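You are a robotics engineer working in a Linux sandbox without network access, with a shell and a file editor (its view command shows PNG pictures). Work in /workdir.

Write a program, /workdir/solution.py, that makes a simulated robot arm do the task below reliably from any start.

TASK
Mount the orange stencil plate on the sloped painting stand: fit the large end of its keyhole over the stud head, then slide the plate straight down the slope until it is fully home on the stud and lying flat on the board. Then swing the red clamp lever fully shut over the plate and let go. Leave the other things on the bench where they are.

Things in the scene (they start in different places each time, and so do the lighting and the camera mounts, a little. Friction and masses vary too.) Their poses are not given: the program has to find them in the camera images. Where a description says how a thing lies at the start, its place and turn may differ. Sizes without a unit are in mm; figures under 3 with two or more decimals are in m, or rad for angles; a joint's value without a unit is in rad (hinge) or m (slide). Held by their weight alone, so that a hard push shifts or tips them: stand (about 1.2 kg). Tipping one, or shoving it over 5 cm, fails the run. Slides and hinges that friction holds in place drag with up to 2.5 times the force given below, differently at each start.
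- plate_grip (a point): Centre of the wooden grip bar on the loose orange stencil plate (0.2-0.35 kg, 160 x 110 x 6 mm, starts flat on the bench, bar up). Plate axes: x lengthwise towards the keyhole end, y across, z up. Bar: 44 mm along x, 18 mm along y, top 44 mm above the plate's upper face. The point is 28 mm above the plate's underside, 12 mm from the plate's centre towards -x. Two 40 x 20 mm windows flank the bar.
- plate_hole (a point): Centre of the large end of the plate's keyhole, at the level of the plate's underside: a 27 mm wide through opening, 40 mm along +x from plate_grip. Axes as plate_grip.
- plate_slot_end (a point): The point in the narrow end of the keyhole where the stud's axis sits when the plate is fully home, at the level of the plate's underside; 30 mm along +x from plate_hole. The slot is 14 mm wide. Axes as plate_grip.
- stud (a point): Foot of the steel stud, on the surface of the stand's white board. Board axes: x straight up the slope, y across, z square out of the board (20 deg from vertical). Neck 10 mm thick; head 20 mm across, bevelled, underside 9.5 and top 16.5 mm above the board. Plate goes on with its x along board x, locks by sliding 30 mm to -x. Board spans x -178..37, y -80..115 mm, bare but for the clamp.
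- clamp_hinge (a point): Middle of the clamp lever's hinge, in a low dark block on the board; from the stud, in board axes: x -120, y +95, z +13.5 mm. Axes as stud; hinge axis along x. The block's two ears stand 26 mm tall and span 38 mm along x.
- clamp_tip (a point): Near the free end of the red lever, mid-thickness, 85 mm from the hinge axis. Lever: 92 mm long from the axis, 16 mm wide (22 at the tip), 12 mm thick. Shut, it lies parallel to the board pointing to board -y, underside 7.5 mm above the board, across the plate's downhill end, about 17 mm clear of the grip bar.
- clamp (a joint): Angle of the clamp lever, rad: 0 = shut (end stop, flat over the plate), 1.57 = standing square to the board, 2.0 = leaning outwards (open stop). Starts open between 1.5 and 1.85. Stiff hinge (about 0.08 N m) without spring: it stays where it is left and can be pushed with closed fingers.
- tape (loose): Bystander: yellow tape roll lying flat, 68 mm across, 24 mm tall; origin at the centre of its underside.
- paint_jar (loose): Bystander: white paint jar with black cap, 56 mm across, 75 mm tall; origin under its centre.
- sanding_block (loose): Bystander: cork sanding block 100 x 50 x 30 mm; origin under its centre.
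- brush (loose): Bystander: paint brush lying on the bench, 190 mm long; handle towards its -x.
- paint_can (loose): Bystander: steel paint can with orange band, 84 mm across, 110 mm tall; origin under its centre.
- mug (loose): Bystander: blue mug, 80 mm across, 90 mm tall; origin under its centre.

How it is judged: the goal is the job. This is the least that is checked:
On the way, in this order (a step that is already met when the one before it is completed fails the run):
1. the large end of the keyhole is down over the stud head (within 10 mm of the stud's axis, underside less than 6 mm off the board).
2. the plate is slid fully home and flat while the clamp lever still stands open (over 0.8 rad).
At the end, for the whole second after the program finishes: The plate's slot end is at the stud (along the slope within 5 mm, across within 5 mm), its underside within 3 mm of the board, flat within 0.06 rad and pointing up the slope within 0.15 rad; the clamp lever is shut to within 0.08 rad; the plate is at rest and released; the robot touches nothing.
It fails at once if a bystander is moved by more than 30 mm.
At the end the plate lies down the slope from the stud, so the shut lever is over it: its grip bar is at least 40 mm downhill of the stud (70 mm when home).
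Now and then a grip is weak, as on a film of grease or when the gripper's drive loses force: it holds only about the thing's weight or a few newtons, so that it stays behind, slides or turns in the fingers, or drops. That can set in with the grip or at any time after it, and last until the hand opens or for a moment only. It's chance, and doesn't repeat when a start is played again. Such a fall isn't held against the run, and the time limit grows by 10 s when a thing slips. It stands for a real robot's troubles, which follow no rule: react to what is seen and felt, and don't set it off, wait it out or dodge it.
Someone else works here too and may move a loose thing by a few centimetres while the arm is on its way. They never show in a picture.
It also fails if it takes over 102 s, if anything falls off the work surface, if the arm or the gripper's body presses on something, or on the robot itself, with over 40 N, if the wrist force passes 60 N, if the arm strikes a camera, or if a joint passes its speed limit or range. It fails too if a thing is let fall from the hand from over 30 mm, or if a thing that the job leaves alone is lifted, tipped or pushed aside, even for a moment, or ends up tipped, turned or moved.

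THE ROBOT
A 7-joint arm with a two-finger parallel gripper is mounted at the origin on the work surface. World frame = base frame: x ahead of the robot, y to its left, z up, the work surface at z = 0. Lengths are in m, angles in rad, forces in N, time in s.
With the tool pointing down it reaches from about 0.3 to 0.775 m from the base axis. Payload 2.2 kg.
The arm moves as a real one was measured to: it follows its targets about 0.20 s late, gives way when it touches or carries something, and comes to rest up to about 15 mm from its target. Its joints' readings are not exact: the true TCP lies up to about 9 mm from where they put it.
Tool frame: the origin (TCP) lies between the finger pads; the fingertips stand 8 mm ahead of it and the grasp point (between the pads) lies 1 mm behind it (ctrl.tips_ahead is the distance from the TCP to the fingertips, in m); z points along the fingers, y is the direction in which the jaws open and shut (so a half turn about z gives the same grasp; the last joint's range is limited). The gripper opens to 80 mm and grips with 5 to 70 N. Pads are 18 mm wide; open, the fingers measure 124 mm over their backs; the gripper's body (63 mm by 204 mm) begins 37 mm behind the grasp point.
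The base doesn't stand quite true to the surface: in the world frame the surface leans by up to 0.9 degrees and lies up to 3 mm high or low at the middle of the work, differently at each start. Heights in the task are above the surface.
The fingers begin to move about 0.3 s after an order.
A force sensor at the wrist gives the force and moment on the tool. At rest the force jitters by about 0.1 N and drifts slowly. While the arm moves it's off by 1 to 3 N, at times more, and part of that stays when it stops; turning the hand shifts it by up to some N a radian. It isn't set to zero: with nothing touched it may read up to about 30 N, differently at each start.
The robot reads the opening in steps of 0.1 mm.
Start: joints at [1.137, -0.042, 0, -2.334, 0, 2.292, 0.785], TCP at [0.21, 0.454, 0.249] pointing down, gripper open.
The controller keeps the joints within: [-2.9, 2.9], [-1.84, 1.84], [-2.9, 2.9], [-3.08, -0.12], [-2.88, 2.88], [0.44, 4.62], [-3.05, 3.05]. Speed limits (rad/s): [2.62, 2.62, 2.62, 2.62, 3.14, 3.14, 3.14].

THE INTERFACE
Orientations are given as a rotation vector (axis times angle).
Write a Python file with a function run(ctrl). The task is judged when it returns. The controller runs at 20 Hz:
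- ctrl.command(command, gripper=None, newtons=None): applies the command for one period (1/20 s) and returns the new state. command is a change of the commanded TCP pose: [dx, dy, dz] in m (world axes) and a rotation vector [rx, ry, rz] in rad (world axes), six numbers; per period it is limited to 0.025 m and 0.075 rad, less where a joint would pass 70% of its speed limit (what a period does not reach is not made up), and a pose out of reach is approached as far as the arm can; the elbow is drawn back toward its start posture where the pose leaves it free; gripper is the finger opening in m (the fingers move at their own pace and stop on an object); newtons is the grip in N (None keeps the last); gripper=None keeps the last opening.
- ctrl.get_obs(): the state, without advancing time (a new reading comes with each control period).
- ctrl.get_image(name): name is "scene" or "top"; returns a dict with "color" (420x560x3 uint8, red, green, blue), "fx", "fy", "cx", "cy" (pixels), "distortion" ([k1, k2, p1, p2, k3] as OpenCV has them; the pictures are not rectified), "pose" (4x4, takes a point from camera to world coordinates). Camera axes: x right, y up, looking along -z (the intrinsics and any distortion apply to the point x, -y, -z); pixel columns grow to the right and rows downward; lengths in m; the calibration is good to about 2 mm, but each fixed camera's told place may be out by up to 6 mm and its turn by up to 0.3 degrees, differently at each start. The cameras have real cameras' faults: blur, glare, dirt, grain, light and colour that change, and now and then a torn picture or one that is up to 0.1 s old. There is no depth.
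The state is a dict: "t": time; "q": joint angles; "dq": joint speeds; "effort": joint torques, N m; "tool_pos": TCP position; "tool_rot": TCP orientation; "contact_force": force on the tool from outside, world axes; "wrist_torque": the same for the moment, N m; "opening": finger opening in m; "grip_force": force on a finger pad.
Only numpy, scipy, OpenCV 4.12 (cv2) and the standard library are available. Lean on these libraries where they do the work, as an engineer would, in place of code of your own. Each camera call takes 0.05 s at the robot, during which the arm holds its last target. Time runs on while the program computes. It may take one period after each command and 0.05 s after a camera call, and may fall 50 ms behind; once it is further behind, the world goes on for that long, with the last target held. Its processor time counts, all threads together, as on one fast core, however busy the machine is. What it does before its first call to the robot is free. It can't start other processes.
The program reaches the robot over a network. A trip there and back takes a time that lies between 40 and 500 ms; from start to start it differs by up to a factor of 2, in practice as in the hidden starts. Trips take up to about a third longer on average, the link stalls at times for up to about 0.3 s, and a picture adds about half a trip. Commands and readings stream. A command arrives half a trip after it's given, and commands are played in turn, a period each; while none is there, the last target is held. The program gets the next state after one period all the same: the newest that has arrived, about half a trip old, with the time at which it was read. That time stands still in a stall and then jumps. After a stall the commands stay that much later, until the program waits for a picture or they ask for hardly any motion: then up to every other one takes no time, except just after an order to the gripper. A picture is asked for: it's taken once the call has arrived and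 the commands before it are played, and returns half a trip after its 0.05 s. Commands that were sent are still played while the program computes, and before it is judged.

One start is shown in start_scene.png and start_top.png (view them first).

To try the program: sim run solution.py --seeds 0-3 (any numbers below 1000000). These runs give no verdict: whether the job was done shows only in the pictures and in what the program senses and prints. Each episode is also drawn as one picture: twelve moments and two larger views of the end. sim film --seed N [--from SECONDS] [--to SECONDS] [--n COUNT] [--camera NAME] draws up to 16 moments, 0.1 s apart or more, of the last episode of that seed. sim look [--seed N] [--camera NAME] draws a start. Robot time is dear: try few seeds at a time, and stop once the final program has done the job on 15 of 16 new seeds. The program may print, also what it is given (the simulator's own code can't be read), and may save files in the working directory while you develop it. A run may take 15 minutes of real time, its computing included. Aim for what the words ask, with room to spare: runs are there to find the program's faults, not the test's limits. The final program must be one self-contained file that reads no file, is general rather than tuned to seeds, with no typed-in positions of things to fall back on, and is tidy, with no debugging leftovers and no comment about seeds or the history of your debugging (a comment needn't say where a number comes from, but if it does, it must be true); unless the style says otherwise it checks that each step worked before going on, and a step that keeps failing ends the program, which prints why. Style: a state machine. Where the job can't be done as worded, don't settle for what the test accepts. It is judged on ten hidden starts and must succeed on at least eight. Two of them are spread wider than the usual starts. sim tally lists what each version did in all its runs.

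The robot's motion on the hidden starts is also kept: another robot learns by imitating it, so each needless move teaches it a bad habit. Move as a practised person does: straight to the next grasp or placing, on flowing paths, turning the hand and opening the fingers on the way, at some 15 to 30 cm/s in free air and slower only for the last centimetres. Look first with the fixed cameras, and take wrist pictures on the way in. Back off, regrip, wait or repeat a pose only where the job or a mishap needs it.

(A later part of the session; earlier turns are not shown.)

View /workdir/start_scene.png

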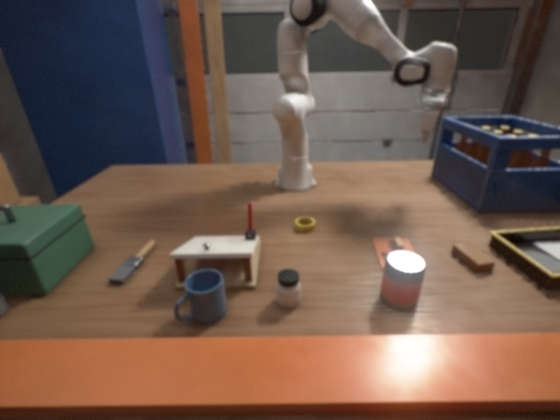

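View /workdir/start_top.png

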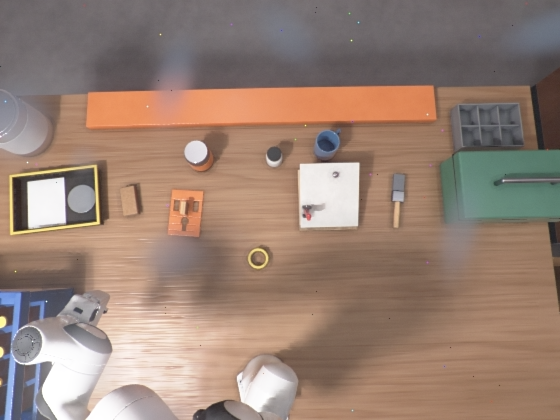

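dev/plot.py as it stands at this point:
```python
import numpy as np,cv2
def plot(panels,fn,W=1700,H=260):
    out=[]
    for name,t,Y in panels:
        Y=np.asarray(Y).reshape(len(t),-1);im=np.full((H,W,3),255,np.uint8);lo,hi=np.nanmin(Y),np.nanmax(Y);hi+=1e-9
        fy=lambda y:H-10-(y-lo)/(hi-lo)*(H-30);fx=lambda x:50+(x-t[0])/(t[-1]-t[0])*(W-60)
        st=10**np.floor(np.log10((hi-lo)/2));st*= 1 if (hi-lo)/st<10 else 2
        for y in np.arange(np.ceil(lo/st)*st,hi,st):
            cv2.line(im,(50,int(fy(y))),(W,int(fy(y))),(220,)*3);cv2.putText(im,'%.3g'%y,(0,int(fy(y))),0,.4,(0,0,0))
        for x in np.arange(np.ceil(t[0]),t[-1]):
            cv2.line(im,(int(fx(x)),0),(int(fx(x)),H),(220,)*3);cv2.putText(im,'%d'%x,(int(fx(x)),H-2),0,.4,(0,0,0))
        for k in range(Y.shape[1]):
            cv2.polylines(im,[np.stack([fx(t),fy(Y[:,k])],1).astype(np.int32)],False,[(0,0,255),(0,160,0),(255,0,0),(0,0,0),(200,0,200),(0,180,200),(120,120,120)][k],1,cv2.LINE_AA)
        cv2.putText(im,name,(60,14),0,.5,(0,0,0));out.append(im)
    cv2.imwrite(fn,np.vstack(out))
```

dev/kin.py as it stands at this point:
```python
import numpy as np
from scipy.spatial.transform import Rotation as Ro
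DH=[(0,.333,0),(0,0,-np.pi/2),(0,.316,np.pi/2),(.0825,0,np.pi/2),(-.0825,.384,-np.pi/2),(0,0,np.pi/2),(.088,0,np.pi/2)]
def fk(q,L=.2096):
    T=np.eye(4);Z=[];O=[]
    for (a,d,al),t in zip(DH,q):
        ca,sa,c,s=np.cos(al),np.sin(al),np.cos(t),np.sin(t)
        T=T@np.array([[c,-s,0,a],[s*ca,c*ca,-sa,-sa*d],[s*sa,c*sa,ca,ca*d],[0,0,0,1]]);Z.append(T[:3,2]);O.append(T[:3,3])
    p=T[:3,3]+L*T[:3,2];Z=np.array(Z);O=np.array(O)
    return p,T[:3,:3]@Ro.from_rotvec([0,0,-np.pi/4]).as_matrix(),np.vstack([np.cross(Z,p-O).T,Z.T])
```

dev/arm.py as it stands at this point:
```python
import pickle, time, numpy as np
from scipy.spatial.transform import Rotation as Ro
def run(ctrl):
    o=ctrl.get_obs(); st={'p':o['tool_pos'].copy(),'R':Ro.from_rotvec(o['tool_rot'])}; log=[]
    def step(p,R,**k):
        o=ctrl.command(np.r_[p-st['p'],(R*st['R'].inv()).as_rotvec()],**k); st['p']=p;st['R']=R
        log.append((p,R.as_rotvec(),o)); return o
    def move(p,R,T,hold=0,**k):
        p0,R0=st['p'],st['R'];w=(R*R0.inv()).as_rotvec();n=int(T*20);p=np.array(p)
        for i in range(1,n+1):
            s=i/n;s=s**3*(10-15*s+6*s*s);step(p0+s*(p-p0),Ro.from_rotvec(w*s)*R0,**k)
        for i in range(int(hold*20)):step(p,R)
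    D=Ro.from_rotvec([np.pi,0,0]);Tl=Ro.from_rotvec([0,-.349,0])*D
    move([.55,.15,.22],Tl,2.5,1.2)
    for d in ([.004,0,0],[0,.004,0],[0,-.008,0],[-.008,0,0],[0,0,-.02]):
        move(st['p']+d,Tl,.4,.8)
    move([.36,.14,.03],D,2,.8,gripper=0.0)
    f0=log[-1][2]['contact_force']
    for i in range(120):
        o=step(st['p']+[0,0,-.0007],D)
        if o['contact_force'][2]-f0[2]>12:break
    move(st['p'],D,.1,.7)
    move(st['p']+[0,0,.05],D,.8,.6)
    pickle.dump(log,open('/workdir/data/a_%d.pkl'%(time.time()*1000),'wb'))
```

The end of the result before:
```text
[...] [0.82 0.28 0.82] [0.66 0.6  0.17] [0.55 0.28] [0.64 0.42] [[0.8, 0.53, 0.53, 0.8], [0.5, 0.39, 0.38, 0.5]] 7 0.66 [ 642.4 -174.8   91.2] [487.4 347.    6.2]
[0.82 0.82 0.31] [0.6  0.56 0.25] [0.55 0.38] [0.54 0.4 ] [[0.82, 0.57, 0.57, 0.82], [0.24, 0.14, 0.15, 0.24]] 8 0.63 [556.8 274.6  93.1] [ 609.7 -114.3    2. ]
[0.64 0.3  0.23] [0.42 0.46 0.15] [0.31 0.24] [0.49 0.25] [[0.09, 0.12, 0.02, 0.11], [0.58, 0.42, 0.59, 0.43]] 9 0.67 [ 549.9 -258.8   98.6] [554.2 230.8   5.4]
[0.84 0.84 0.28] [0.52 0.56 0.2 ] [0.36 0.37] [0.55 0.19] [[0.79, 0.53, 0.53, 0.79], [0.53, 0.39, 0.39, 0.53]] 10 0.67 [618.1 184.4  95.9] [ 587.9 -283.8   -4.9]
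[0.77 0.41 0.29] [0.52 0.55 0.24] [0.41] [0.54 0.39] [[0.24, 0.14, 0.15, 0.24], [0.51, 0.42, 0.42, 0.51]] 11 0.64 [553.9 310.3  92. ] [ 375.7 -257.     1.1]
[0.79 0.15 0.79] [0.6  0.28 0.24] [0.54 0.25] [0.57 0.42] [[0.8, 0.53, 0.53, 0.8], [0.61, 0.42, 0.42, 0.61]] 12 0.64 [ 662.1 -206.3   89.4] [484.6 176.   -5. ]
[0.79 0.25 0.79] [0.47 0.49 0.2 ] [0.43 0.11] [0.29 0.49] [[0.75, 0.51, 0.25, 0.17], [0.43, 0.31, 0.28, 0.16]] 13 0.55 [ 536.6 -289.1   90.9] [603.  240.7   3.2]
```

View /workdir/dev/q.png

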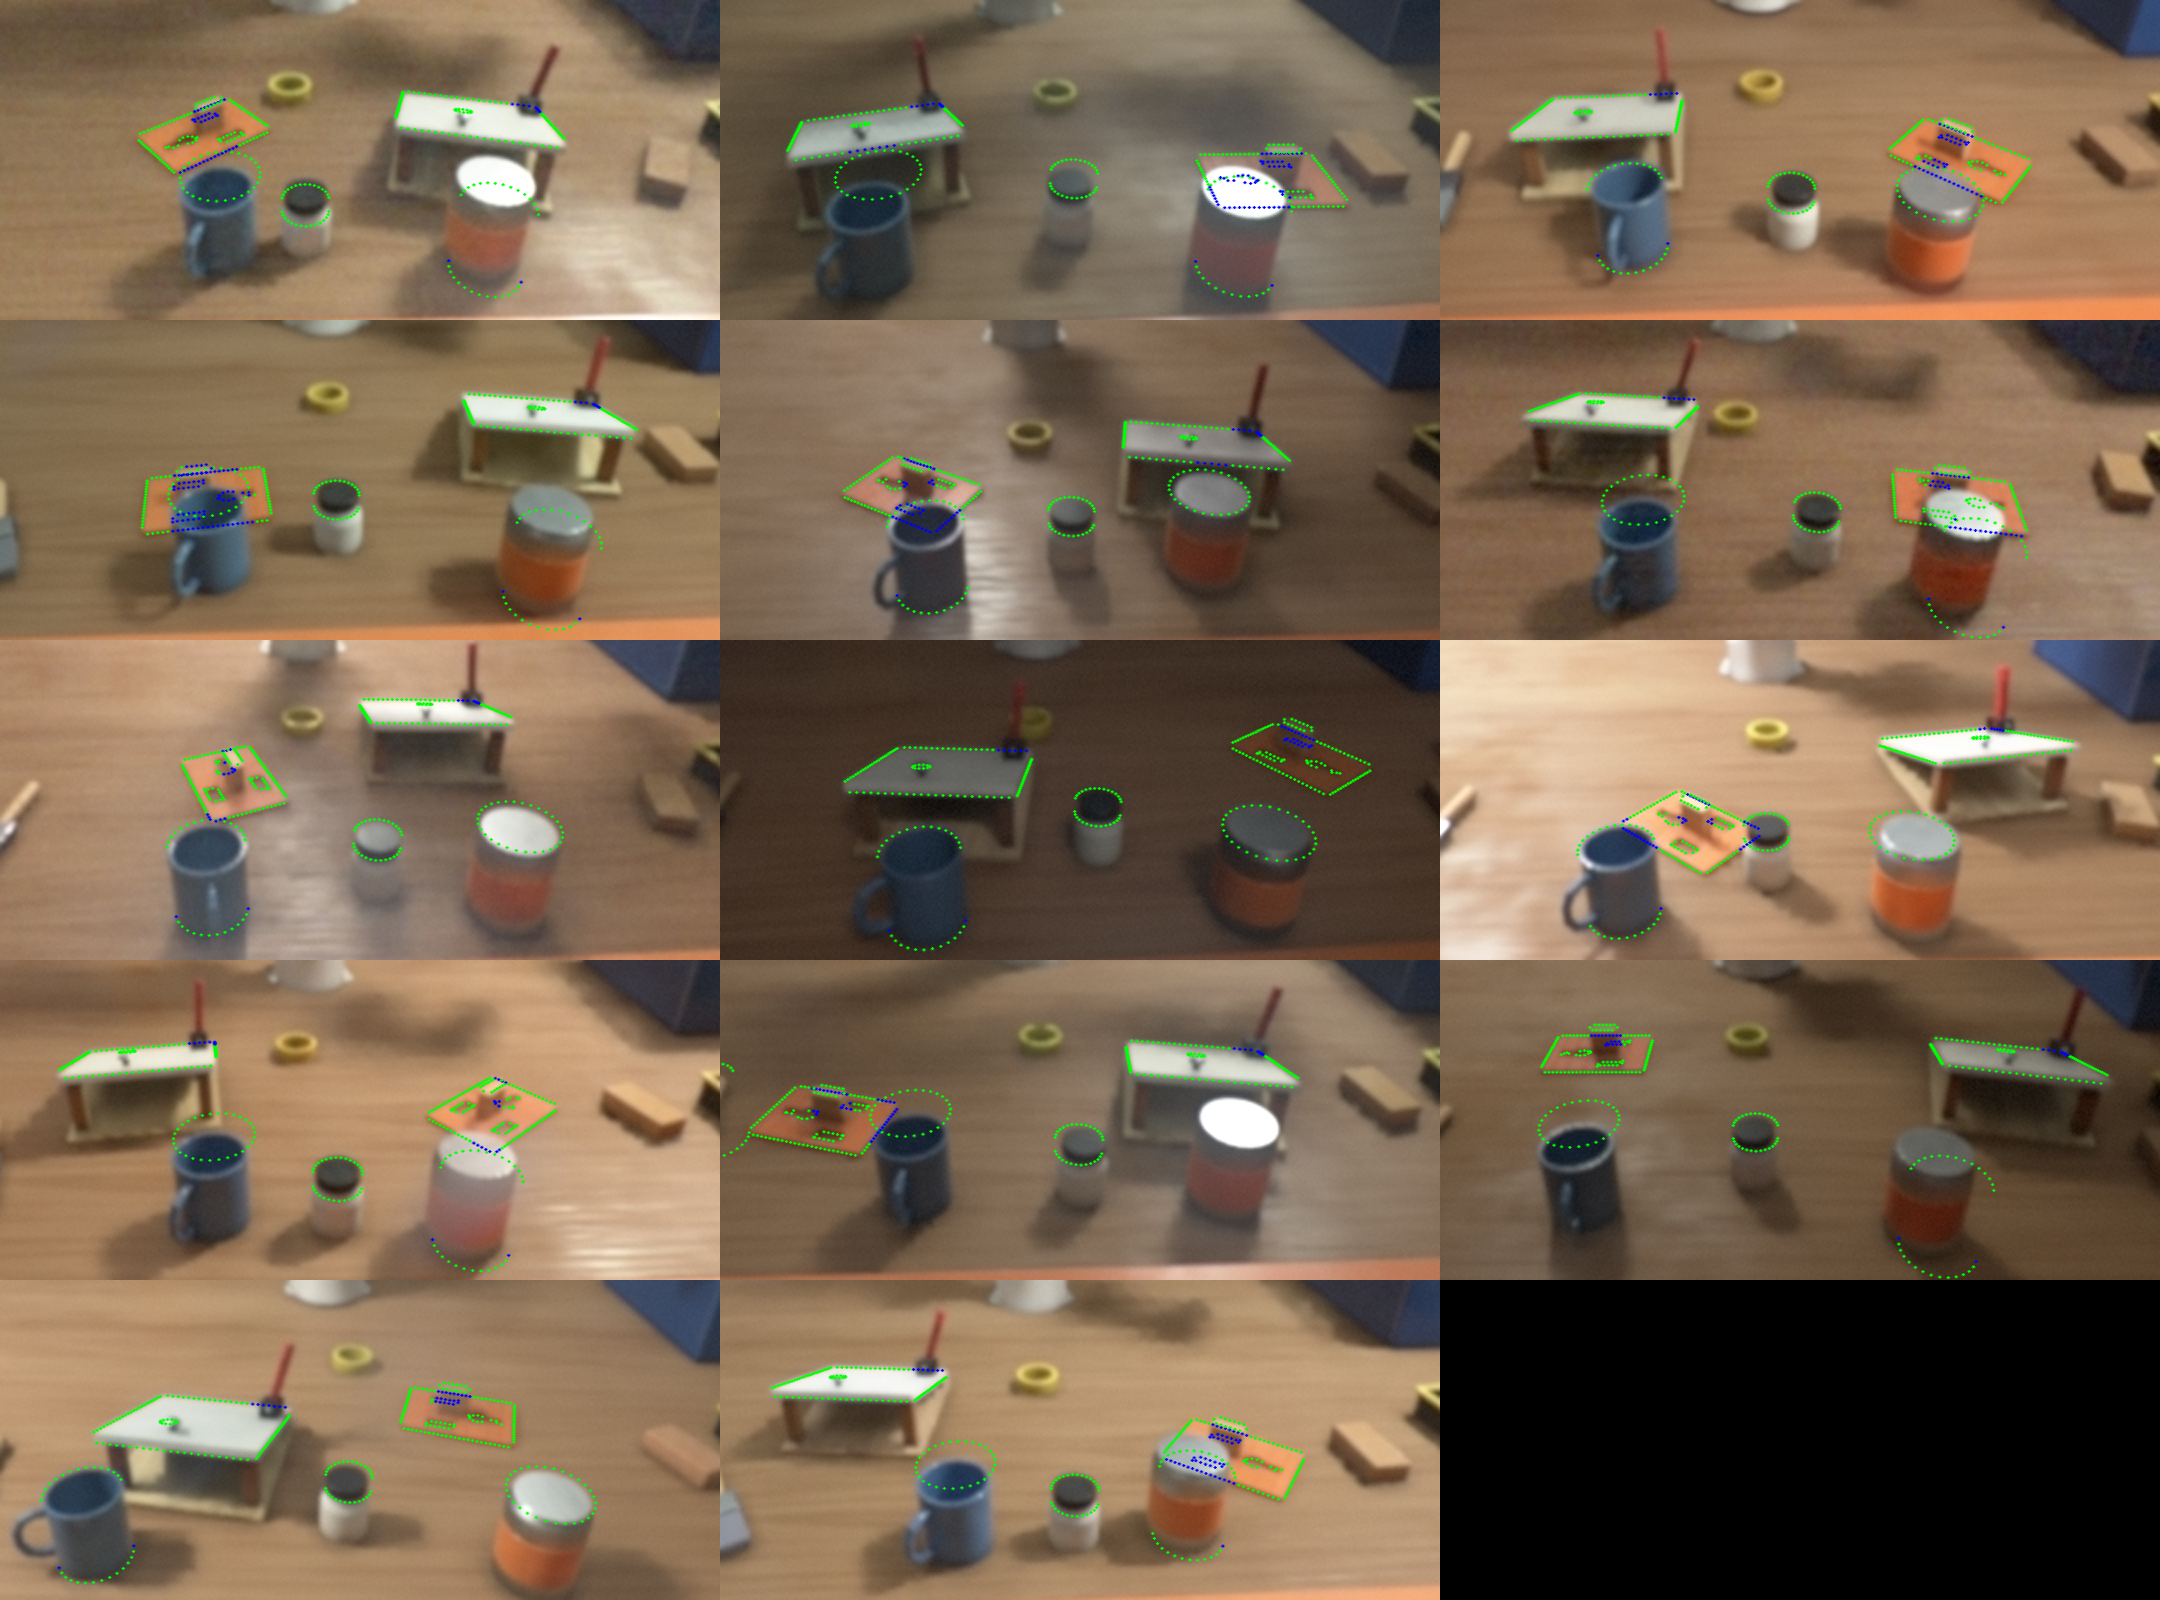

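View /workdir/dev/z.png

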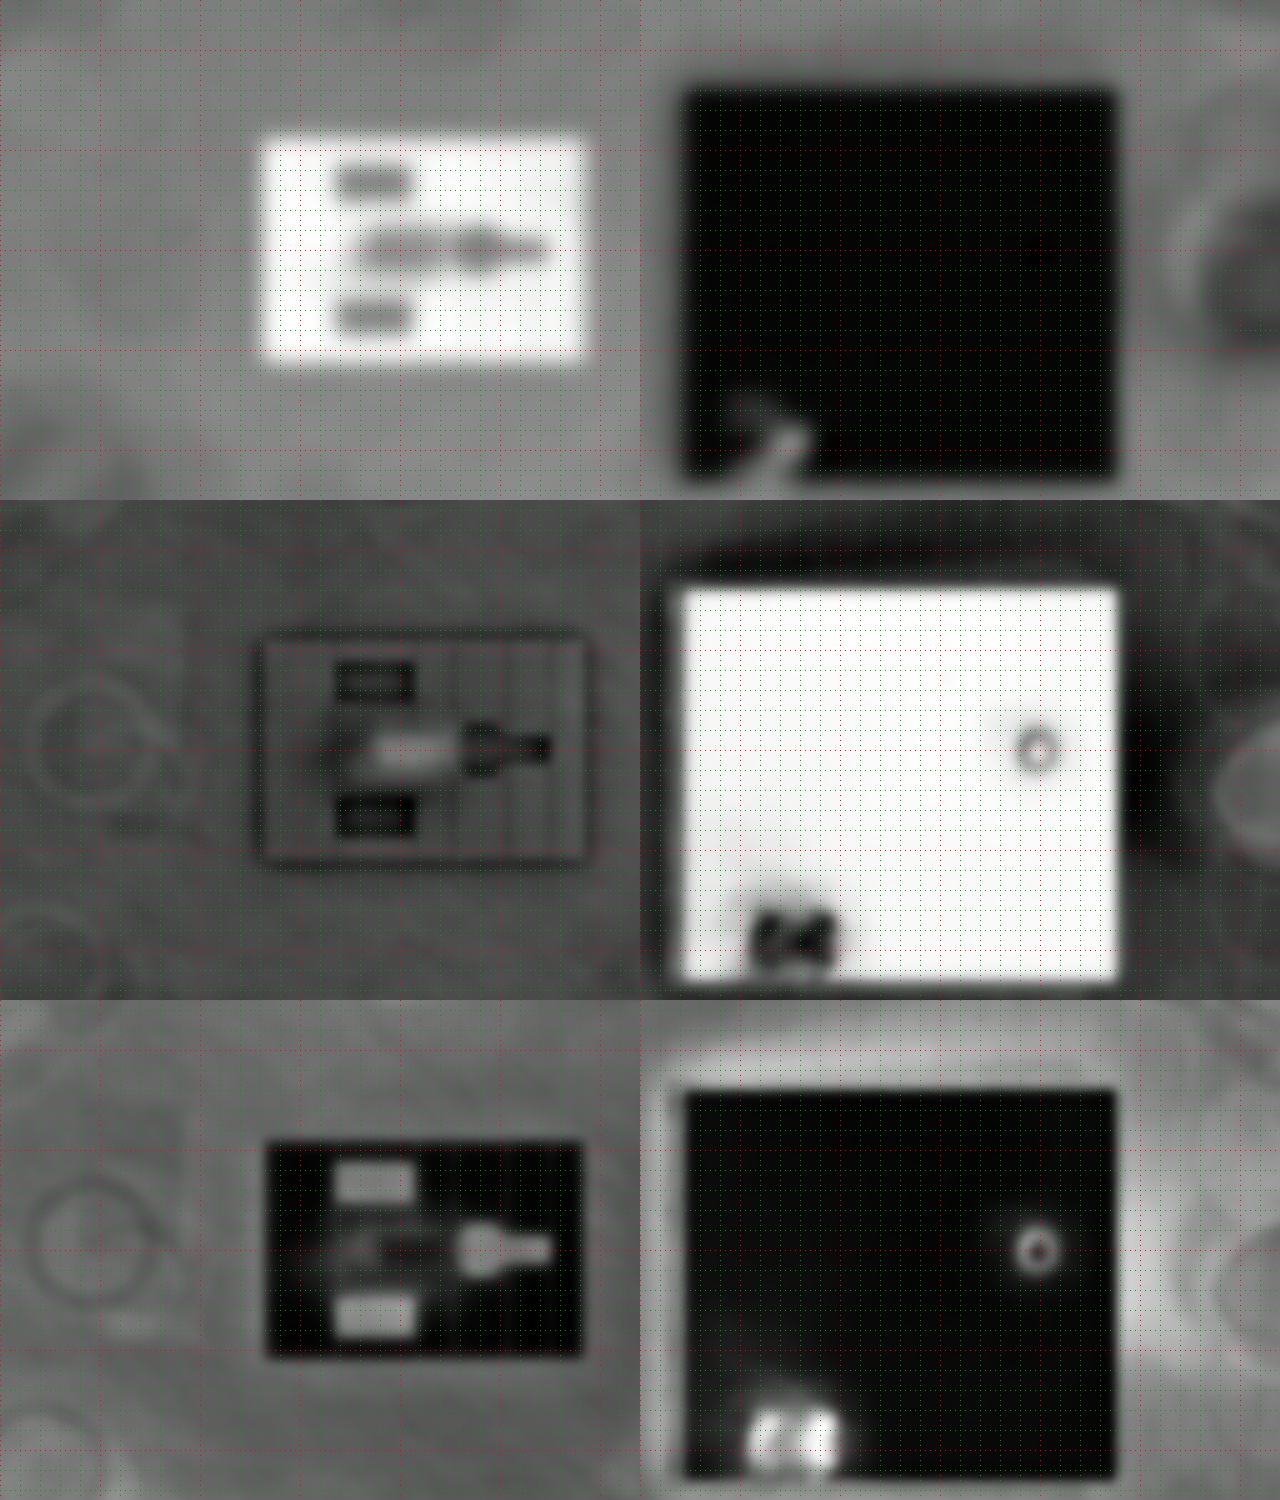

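```bash
cd /workdir; python - <<'E'
s=open('dev/arm.py').read()
a=s.index("    move([.55,.15,.22]");b=s.index("    pickle.dump")
s=s[:a]+'''    rng=np.random.default_rng(1)
    for c,R in (([.55,.2,.26],Tl),([.6,-.2,.24],Ro.from_rotvec([0,0,-1.2])*D),([.48,-.25,.26],Tl)):
        move(c,R,2.5,.5)
        for i in range(8):
            d=rng.normal(size=3);d*=rng.choice([.006,.015,.03,.05])/np.linalg.norm(d)
            if i%2: d=np.array(c)-st['p']+rng.normal(size=3)*.004
            move(st['p']+d,R,.9,.35)
'''+s[b:]
open('dev/arm2.py','w').write(s)
E
sim run dev/arm2.py --seeds 2
cat > dev/id3.py <<'E'
import pickle,glob,sys;sys.path.insert(0,'dev')
from plot import *;from kin import *
from scipy.optimize import least_squares
L=pickle.load(open(sorted(glob.glob('data/a_*'))[-1],'rb'))
t=np.arange(len(L))*.05;g=lambda k:np.array([l[2][k] for l in L])
q=g('q');to=g('t');Q0=np.array([1.137,-.042,0,-2.334,0,2.292,.785]);print((to-t)[::30].round(2))
def cmd(kn):
    qc=q[0].copy();QC=[]
    for l in L:
        J=fk(qc)[2];qc=qc+(np.eye(7)-np.linalg.pinv(J)@J)@(Q0-qc)*kn
        for k in range(2):
            p,R,J=fk(qc);e=np.r_[l[0]-p,(Ro.from_rotvec(l[1])*Ro.from_matrix(R).inv()).as_rotvec()];qc=qc+np.linalg.pinv(J)@e
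        QC.append(qc)
    return np.array(QC)
Qs=[cmd(k) for k in (0,.01,.025,.05)]
plot([('q%d'%(j+1),t,np.c_[q[:,j],np.array(Qs)[:,:,j].T]) for j in (0,2,4)],'dev/p.png')
E
python dev/id3.py
```

View /workdir/dev/p.png

```text
seed 2: ran (40.43 s)
  peaks (forces smoothed over 0.04 s; joint_speed as a share of its limit): {'wrist_N': 0.71, 'joint_speed': 0.41}
seed 2 drawn, picture: /workdir/pics/film_17_2.png
1 run
[ 0.   -0.08 -0.08 -0.11 -0.08 -0.08 -0.1  -0.12 -0.1  -0.08 -0.07 -0.09
 -0.08 -0.09 -0.08 -0.1  -0.11 -0.11 -0.07 -0.14 -0.08 -0.08 -0.08 -0.08
 -0.08 -0.08]
```

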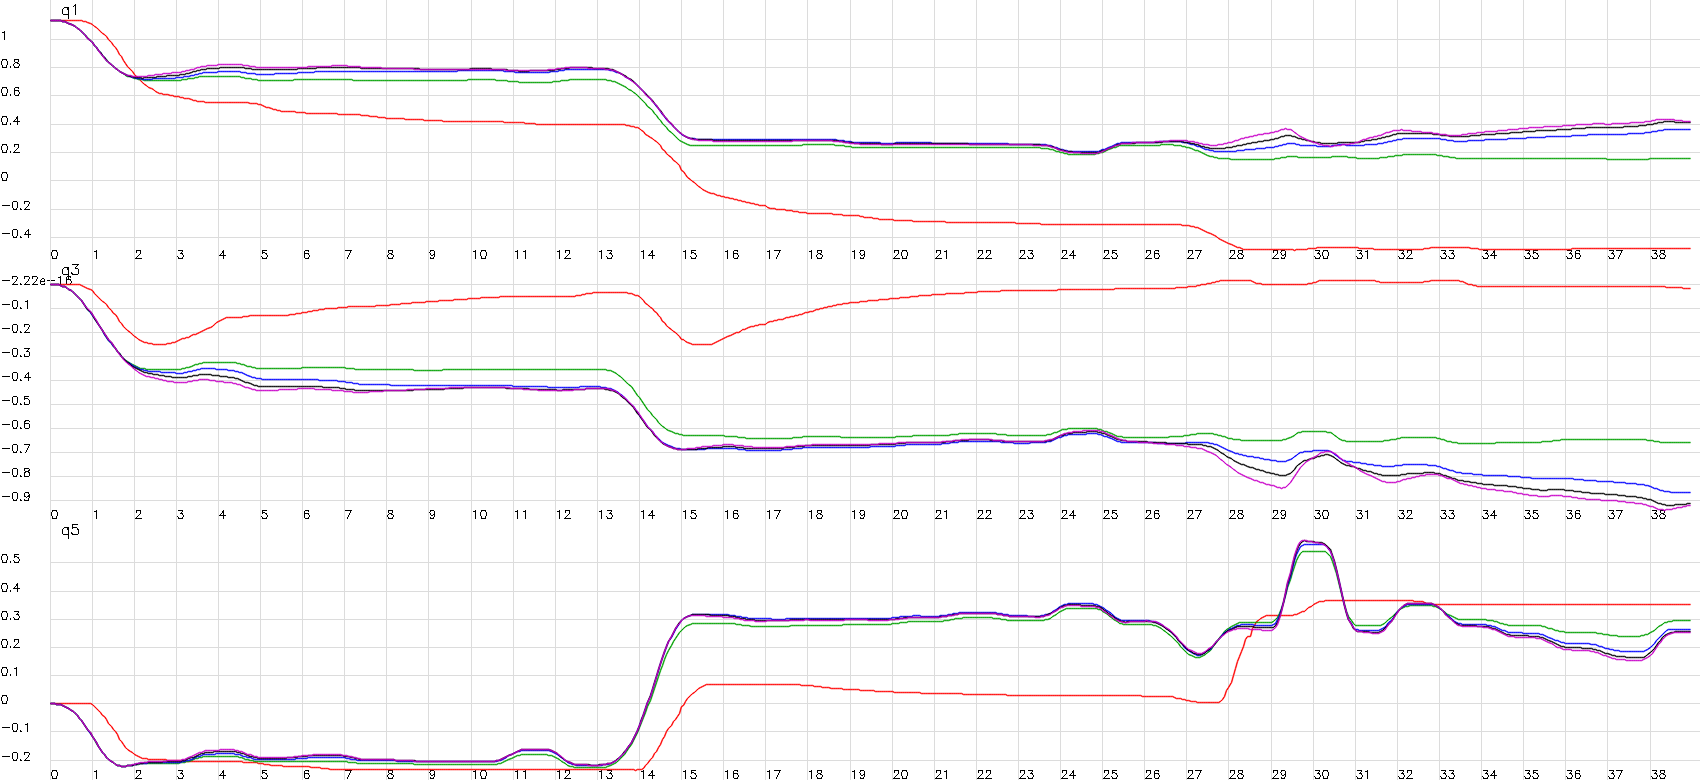

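```bash
cd /workdir; python - <<'E'
s=open('dev/id3.py').read()
s=s.replace("@(Q0-qc)*kn","@((Q0-qc)*W)*kn").replace("def cmd(kn):","def cmd(kn,W=np.array([0,0,1,0,0,0,0])):")
s=s[:s.index("Qs=")]+'''
for W in ([0,0,1,0,0,0,0],[0,1,1,1,1,1,0],[0,0,1,0,1,0,0]):
  for k in (.03,.05,.08): print(W,k,np.std((cmd(k,np.array(W))[:-8]-q[8:])[:,2]))
QC=cmd(.05);JJ=np.array([fk(x)[2] for x in q])
Kq=np.array([40,30,50,25,35,25,10.]);Dq=np.array([4,6,5,5,3,2,1.]);Dx=np.array([37]*3+[2]*3)
def sim(Xs):
    n=len(Xs);f=Xs[:,:7];y=np.tile(q[0],(n,1));Y=[];v=np.zeros((n,7));kx=np.repeat(Xs[:,10:12]*[400,15],3,1)
    qc=np.array([[np.interp(to-x[9],t,QC[:,j]) for j in range(7)] for x in Xs]).transpose(2,0,1);dt=np.r_[.05,np.diff(to)]
    for i in range(len(L)):
        J=JJ[i];K=np.diag(Kq)+np.einsum('ki,nk,kj->nij',J,kx,J);D=np.diag(Dq)*Xs[:,7,None,None]+(J.T*Dx)@J*Xs[:,8,None,None]
        A=D+K*dt[i];b=np.einsum('nij,nj->ni',K,qc[i]-y)
        for it in range(8):
            for j in range(7):
                r=b[:,j]-(A[:,j]*v).sum(1)+A[:,j,j]*v[:,j];v[:,j]=np.sign(r)*np.maximum(abs(r)-f[:,j],0)/A[:,j,j]
        y=y+v*dt[i];Y.append(y)
    E=np.einsum('tij,tnj->nti',JJ,np.array(Y)-q[:,None]);return np.concatenate([E[...,:3]*1e3,E[...,3:]*200],2)
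def jac(x):
    R=sim(np.vstack([x,x+np.eye(len(x))*.01])).reshape(len(x)+1,-1);return (R[1:]-R[0]).T/.01
for x0 in ([.5,1,.5,1,.5,.7,.3,1,1,.15,1,1],[.3,.5,.3,.5,.3,.4,.2,.5,.2,.25,.1,.1]):
  r=least_squares(lambda x:sim(x[None]).ravel(),x0,jac,bounds=(0,5),loss='soft_l1',max_nfev=30)
  R=sim(r.x[None])[0];print(r.x.round(3),r.cost,R.std(0))
p=np.array([l[0] for l in L]);pd=np.array([np.interp(to-.3,t,p[:,j]) for j in range(3)]).T
plot([('raw',t,((g('tool_pos')-pd)*1e3).clip(-15,15)),('pos',t,R[:,:3].clip(-5,5)),('rot',t,R[:,3:6])],'dev/p.png')
'''
open('dev/id3.py','w').write(s)
E
time python dev/id3.py
```

View /workdir/dev/p.png

```text
[ 0.   -0.08 -0.08 -0.11 -0.08 -0.08 -0.1  -0.12 -0.1  -0.08 -0.07 -0.09
 -0.08 -0.09 -0.08 -0.1  -0.11 -0.11 -0.07 -0.14 -0.08 -0.08 -0.08 -0.08
 -0.08 -0.08]
[0, 0, 1, 0, 0, 0, 0] 0.03 0.013771458942255758
[0, 0, 1, 0, 0, 0, 0] 0.05 0.02553713276342472
[0, 0, 1, 0, 0, 0, 0] 0.08 0.03984339070418982
[0, 1, 1, 1, 1, 1, 0] 0.03 0.009816303046156008
[0, 1, 1, 1, 1, 1, 0] 0.05 0.024608063595570193
[0, 1, 1, 1, 1, 1, 0] 0.08 0.03956098349656651
[0, 0, 1, 0, 1, 0, 0] 0.03 0.00937487845960575
[0, 0, 1, 0, 1, 0, 0] 0.05 0.022778683240215397
[0, 0, 1, 0, 1, 0, 0] 0.08 0.03847252956558964
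[0.674 0.945 0.362 0.777 0.918 0.629 0.305 1.335 0.117 0.354 0.765 0.468] 2920.651571060352 [1.25706154 1.50550658 1.73529853 0.70054823 1.11761484 2.01260344]
[0.663 0.904 0.352 0.766 0.914 0.624 0.304 1.362 0.113 0.354 0.755 0.461] 2920.5568604918335 [1.24749655 1.51138549 1.70660912 0.69726829 1.11880854 1.97945362]

real	0m30.460s
user	0m35.900s
sys	0m0.082s
```

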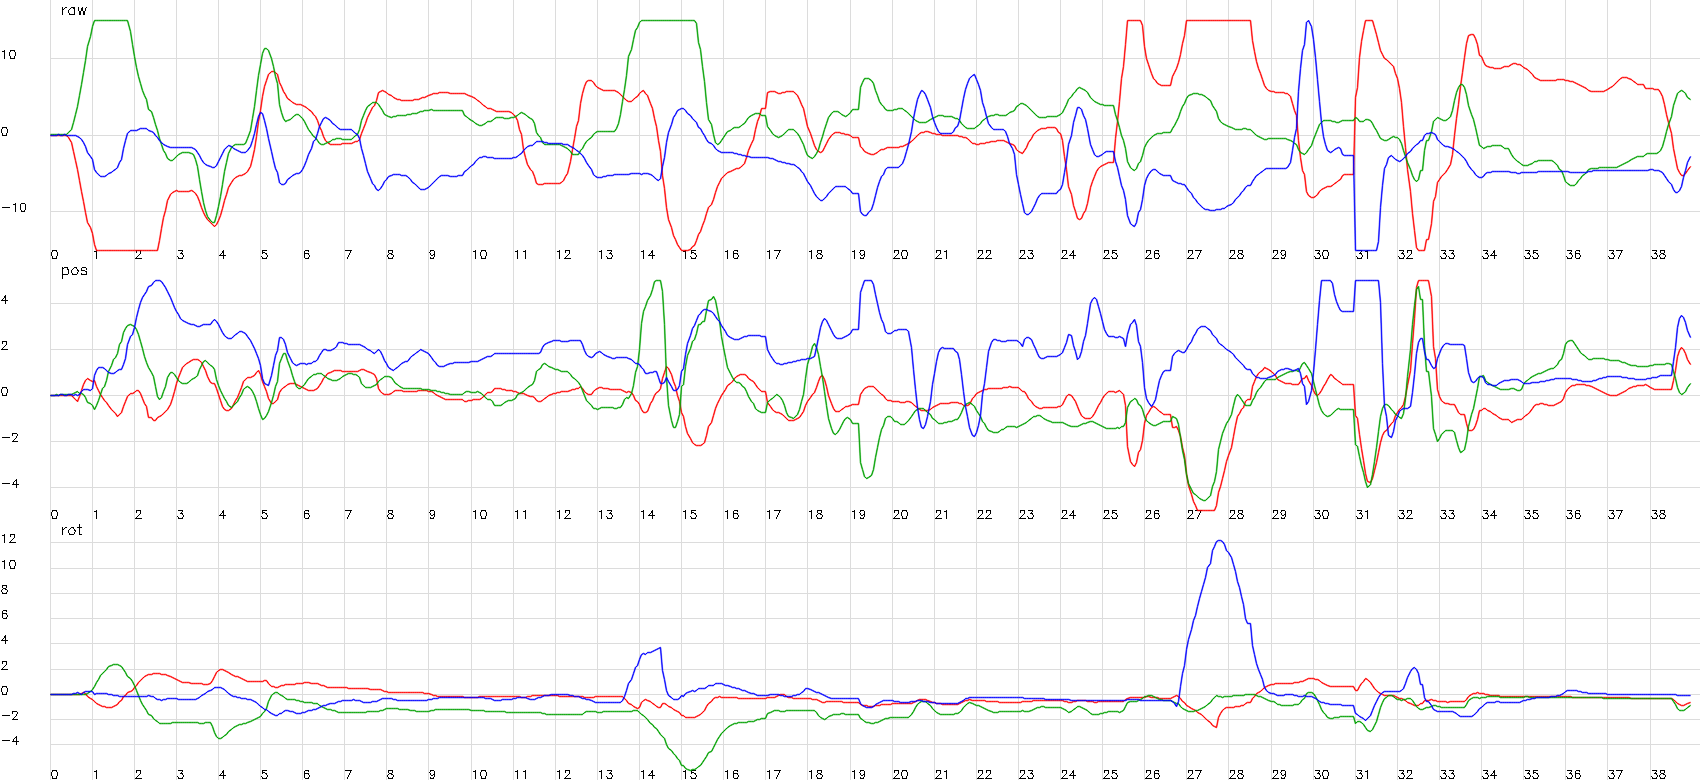

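```bash
cd /workdir; python - <<'E'
s=open('dev/id3.py').read()
a=s.index("for W in");b=s.index("QC=cmd(.05)")
s=s[:a]+s[b:].replace("cmd(.05)","cmd(.025,np.array([0,1,1,1,1,1,0]))")
s=s.replace("K,qc[i]-y)","K,qc[i]-y)-J[2]*Xs[:,12,None]").replace("for x0 in ([.5,1,.5,1,.5,.7,.3,1,1,.15,1,1],[.3,.5,.3,.5,.3,.4,.2,.5,.2,.25,.1,.1])","for x0 in ([.6,1,.4,.8,.9,.6,.3,1.3,.1,.35,.75,.5,1],)")
open('dev/id3.py','w').write(s)
E
python dev/id3.py
```

```text
[ 0.   -0.08 -0.08 -0.11 -0.08 -0.08 -0.1  -0.12 -0.1  -0.08 -0.07 -0.09
 -0.08 -0.09 -0.08 -0.1  -0.11 -0.11 -0.07 -0.14 -0.08 -0.08 -0.08 -0.08
 -0.08 -0.08]
[0.543 0.722 0.199 0.838 0.829 0.604 0.252 1.298 0.073 0.352 0.58  0.323
 0.675] 1938.670283135175 [1.24975498 1.40000371 1.54434107 0.63659305 0.94165118 1.98840637]
```

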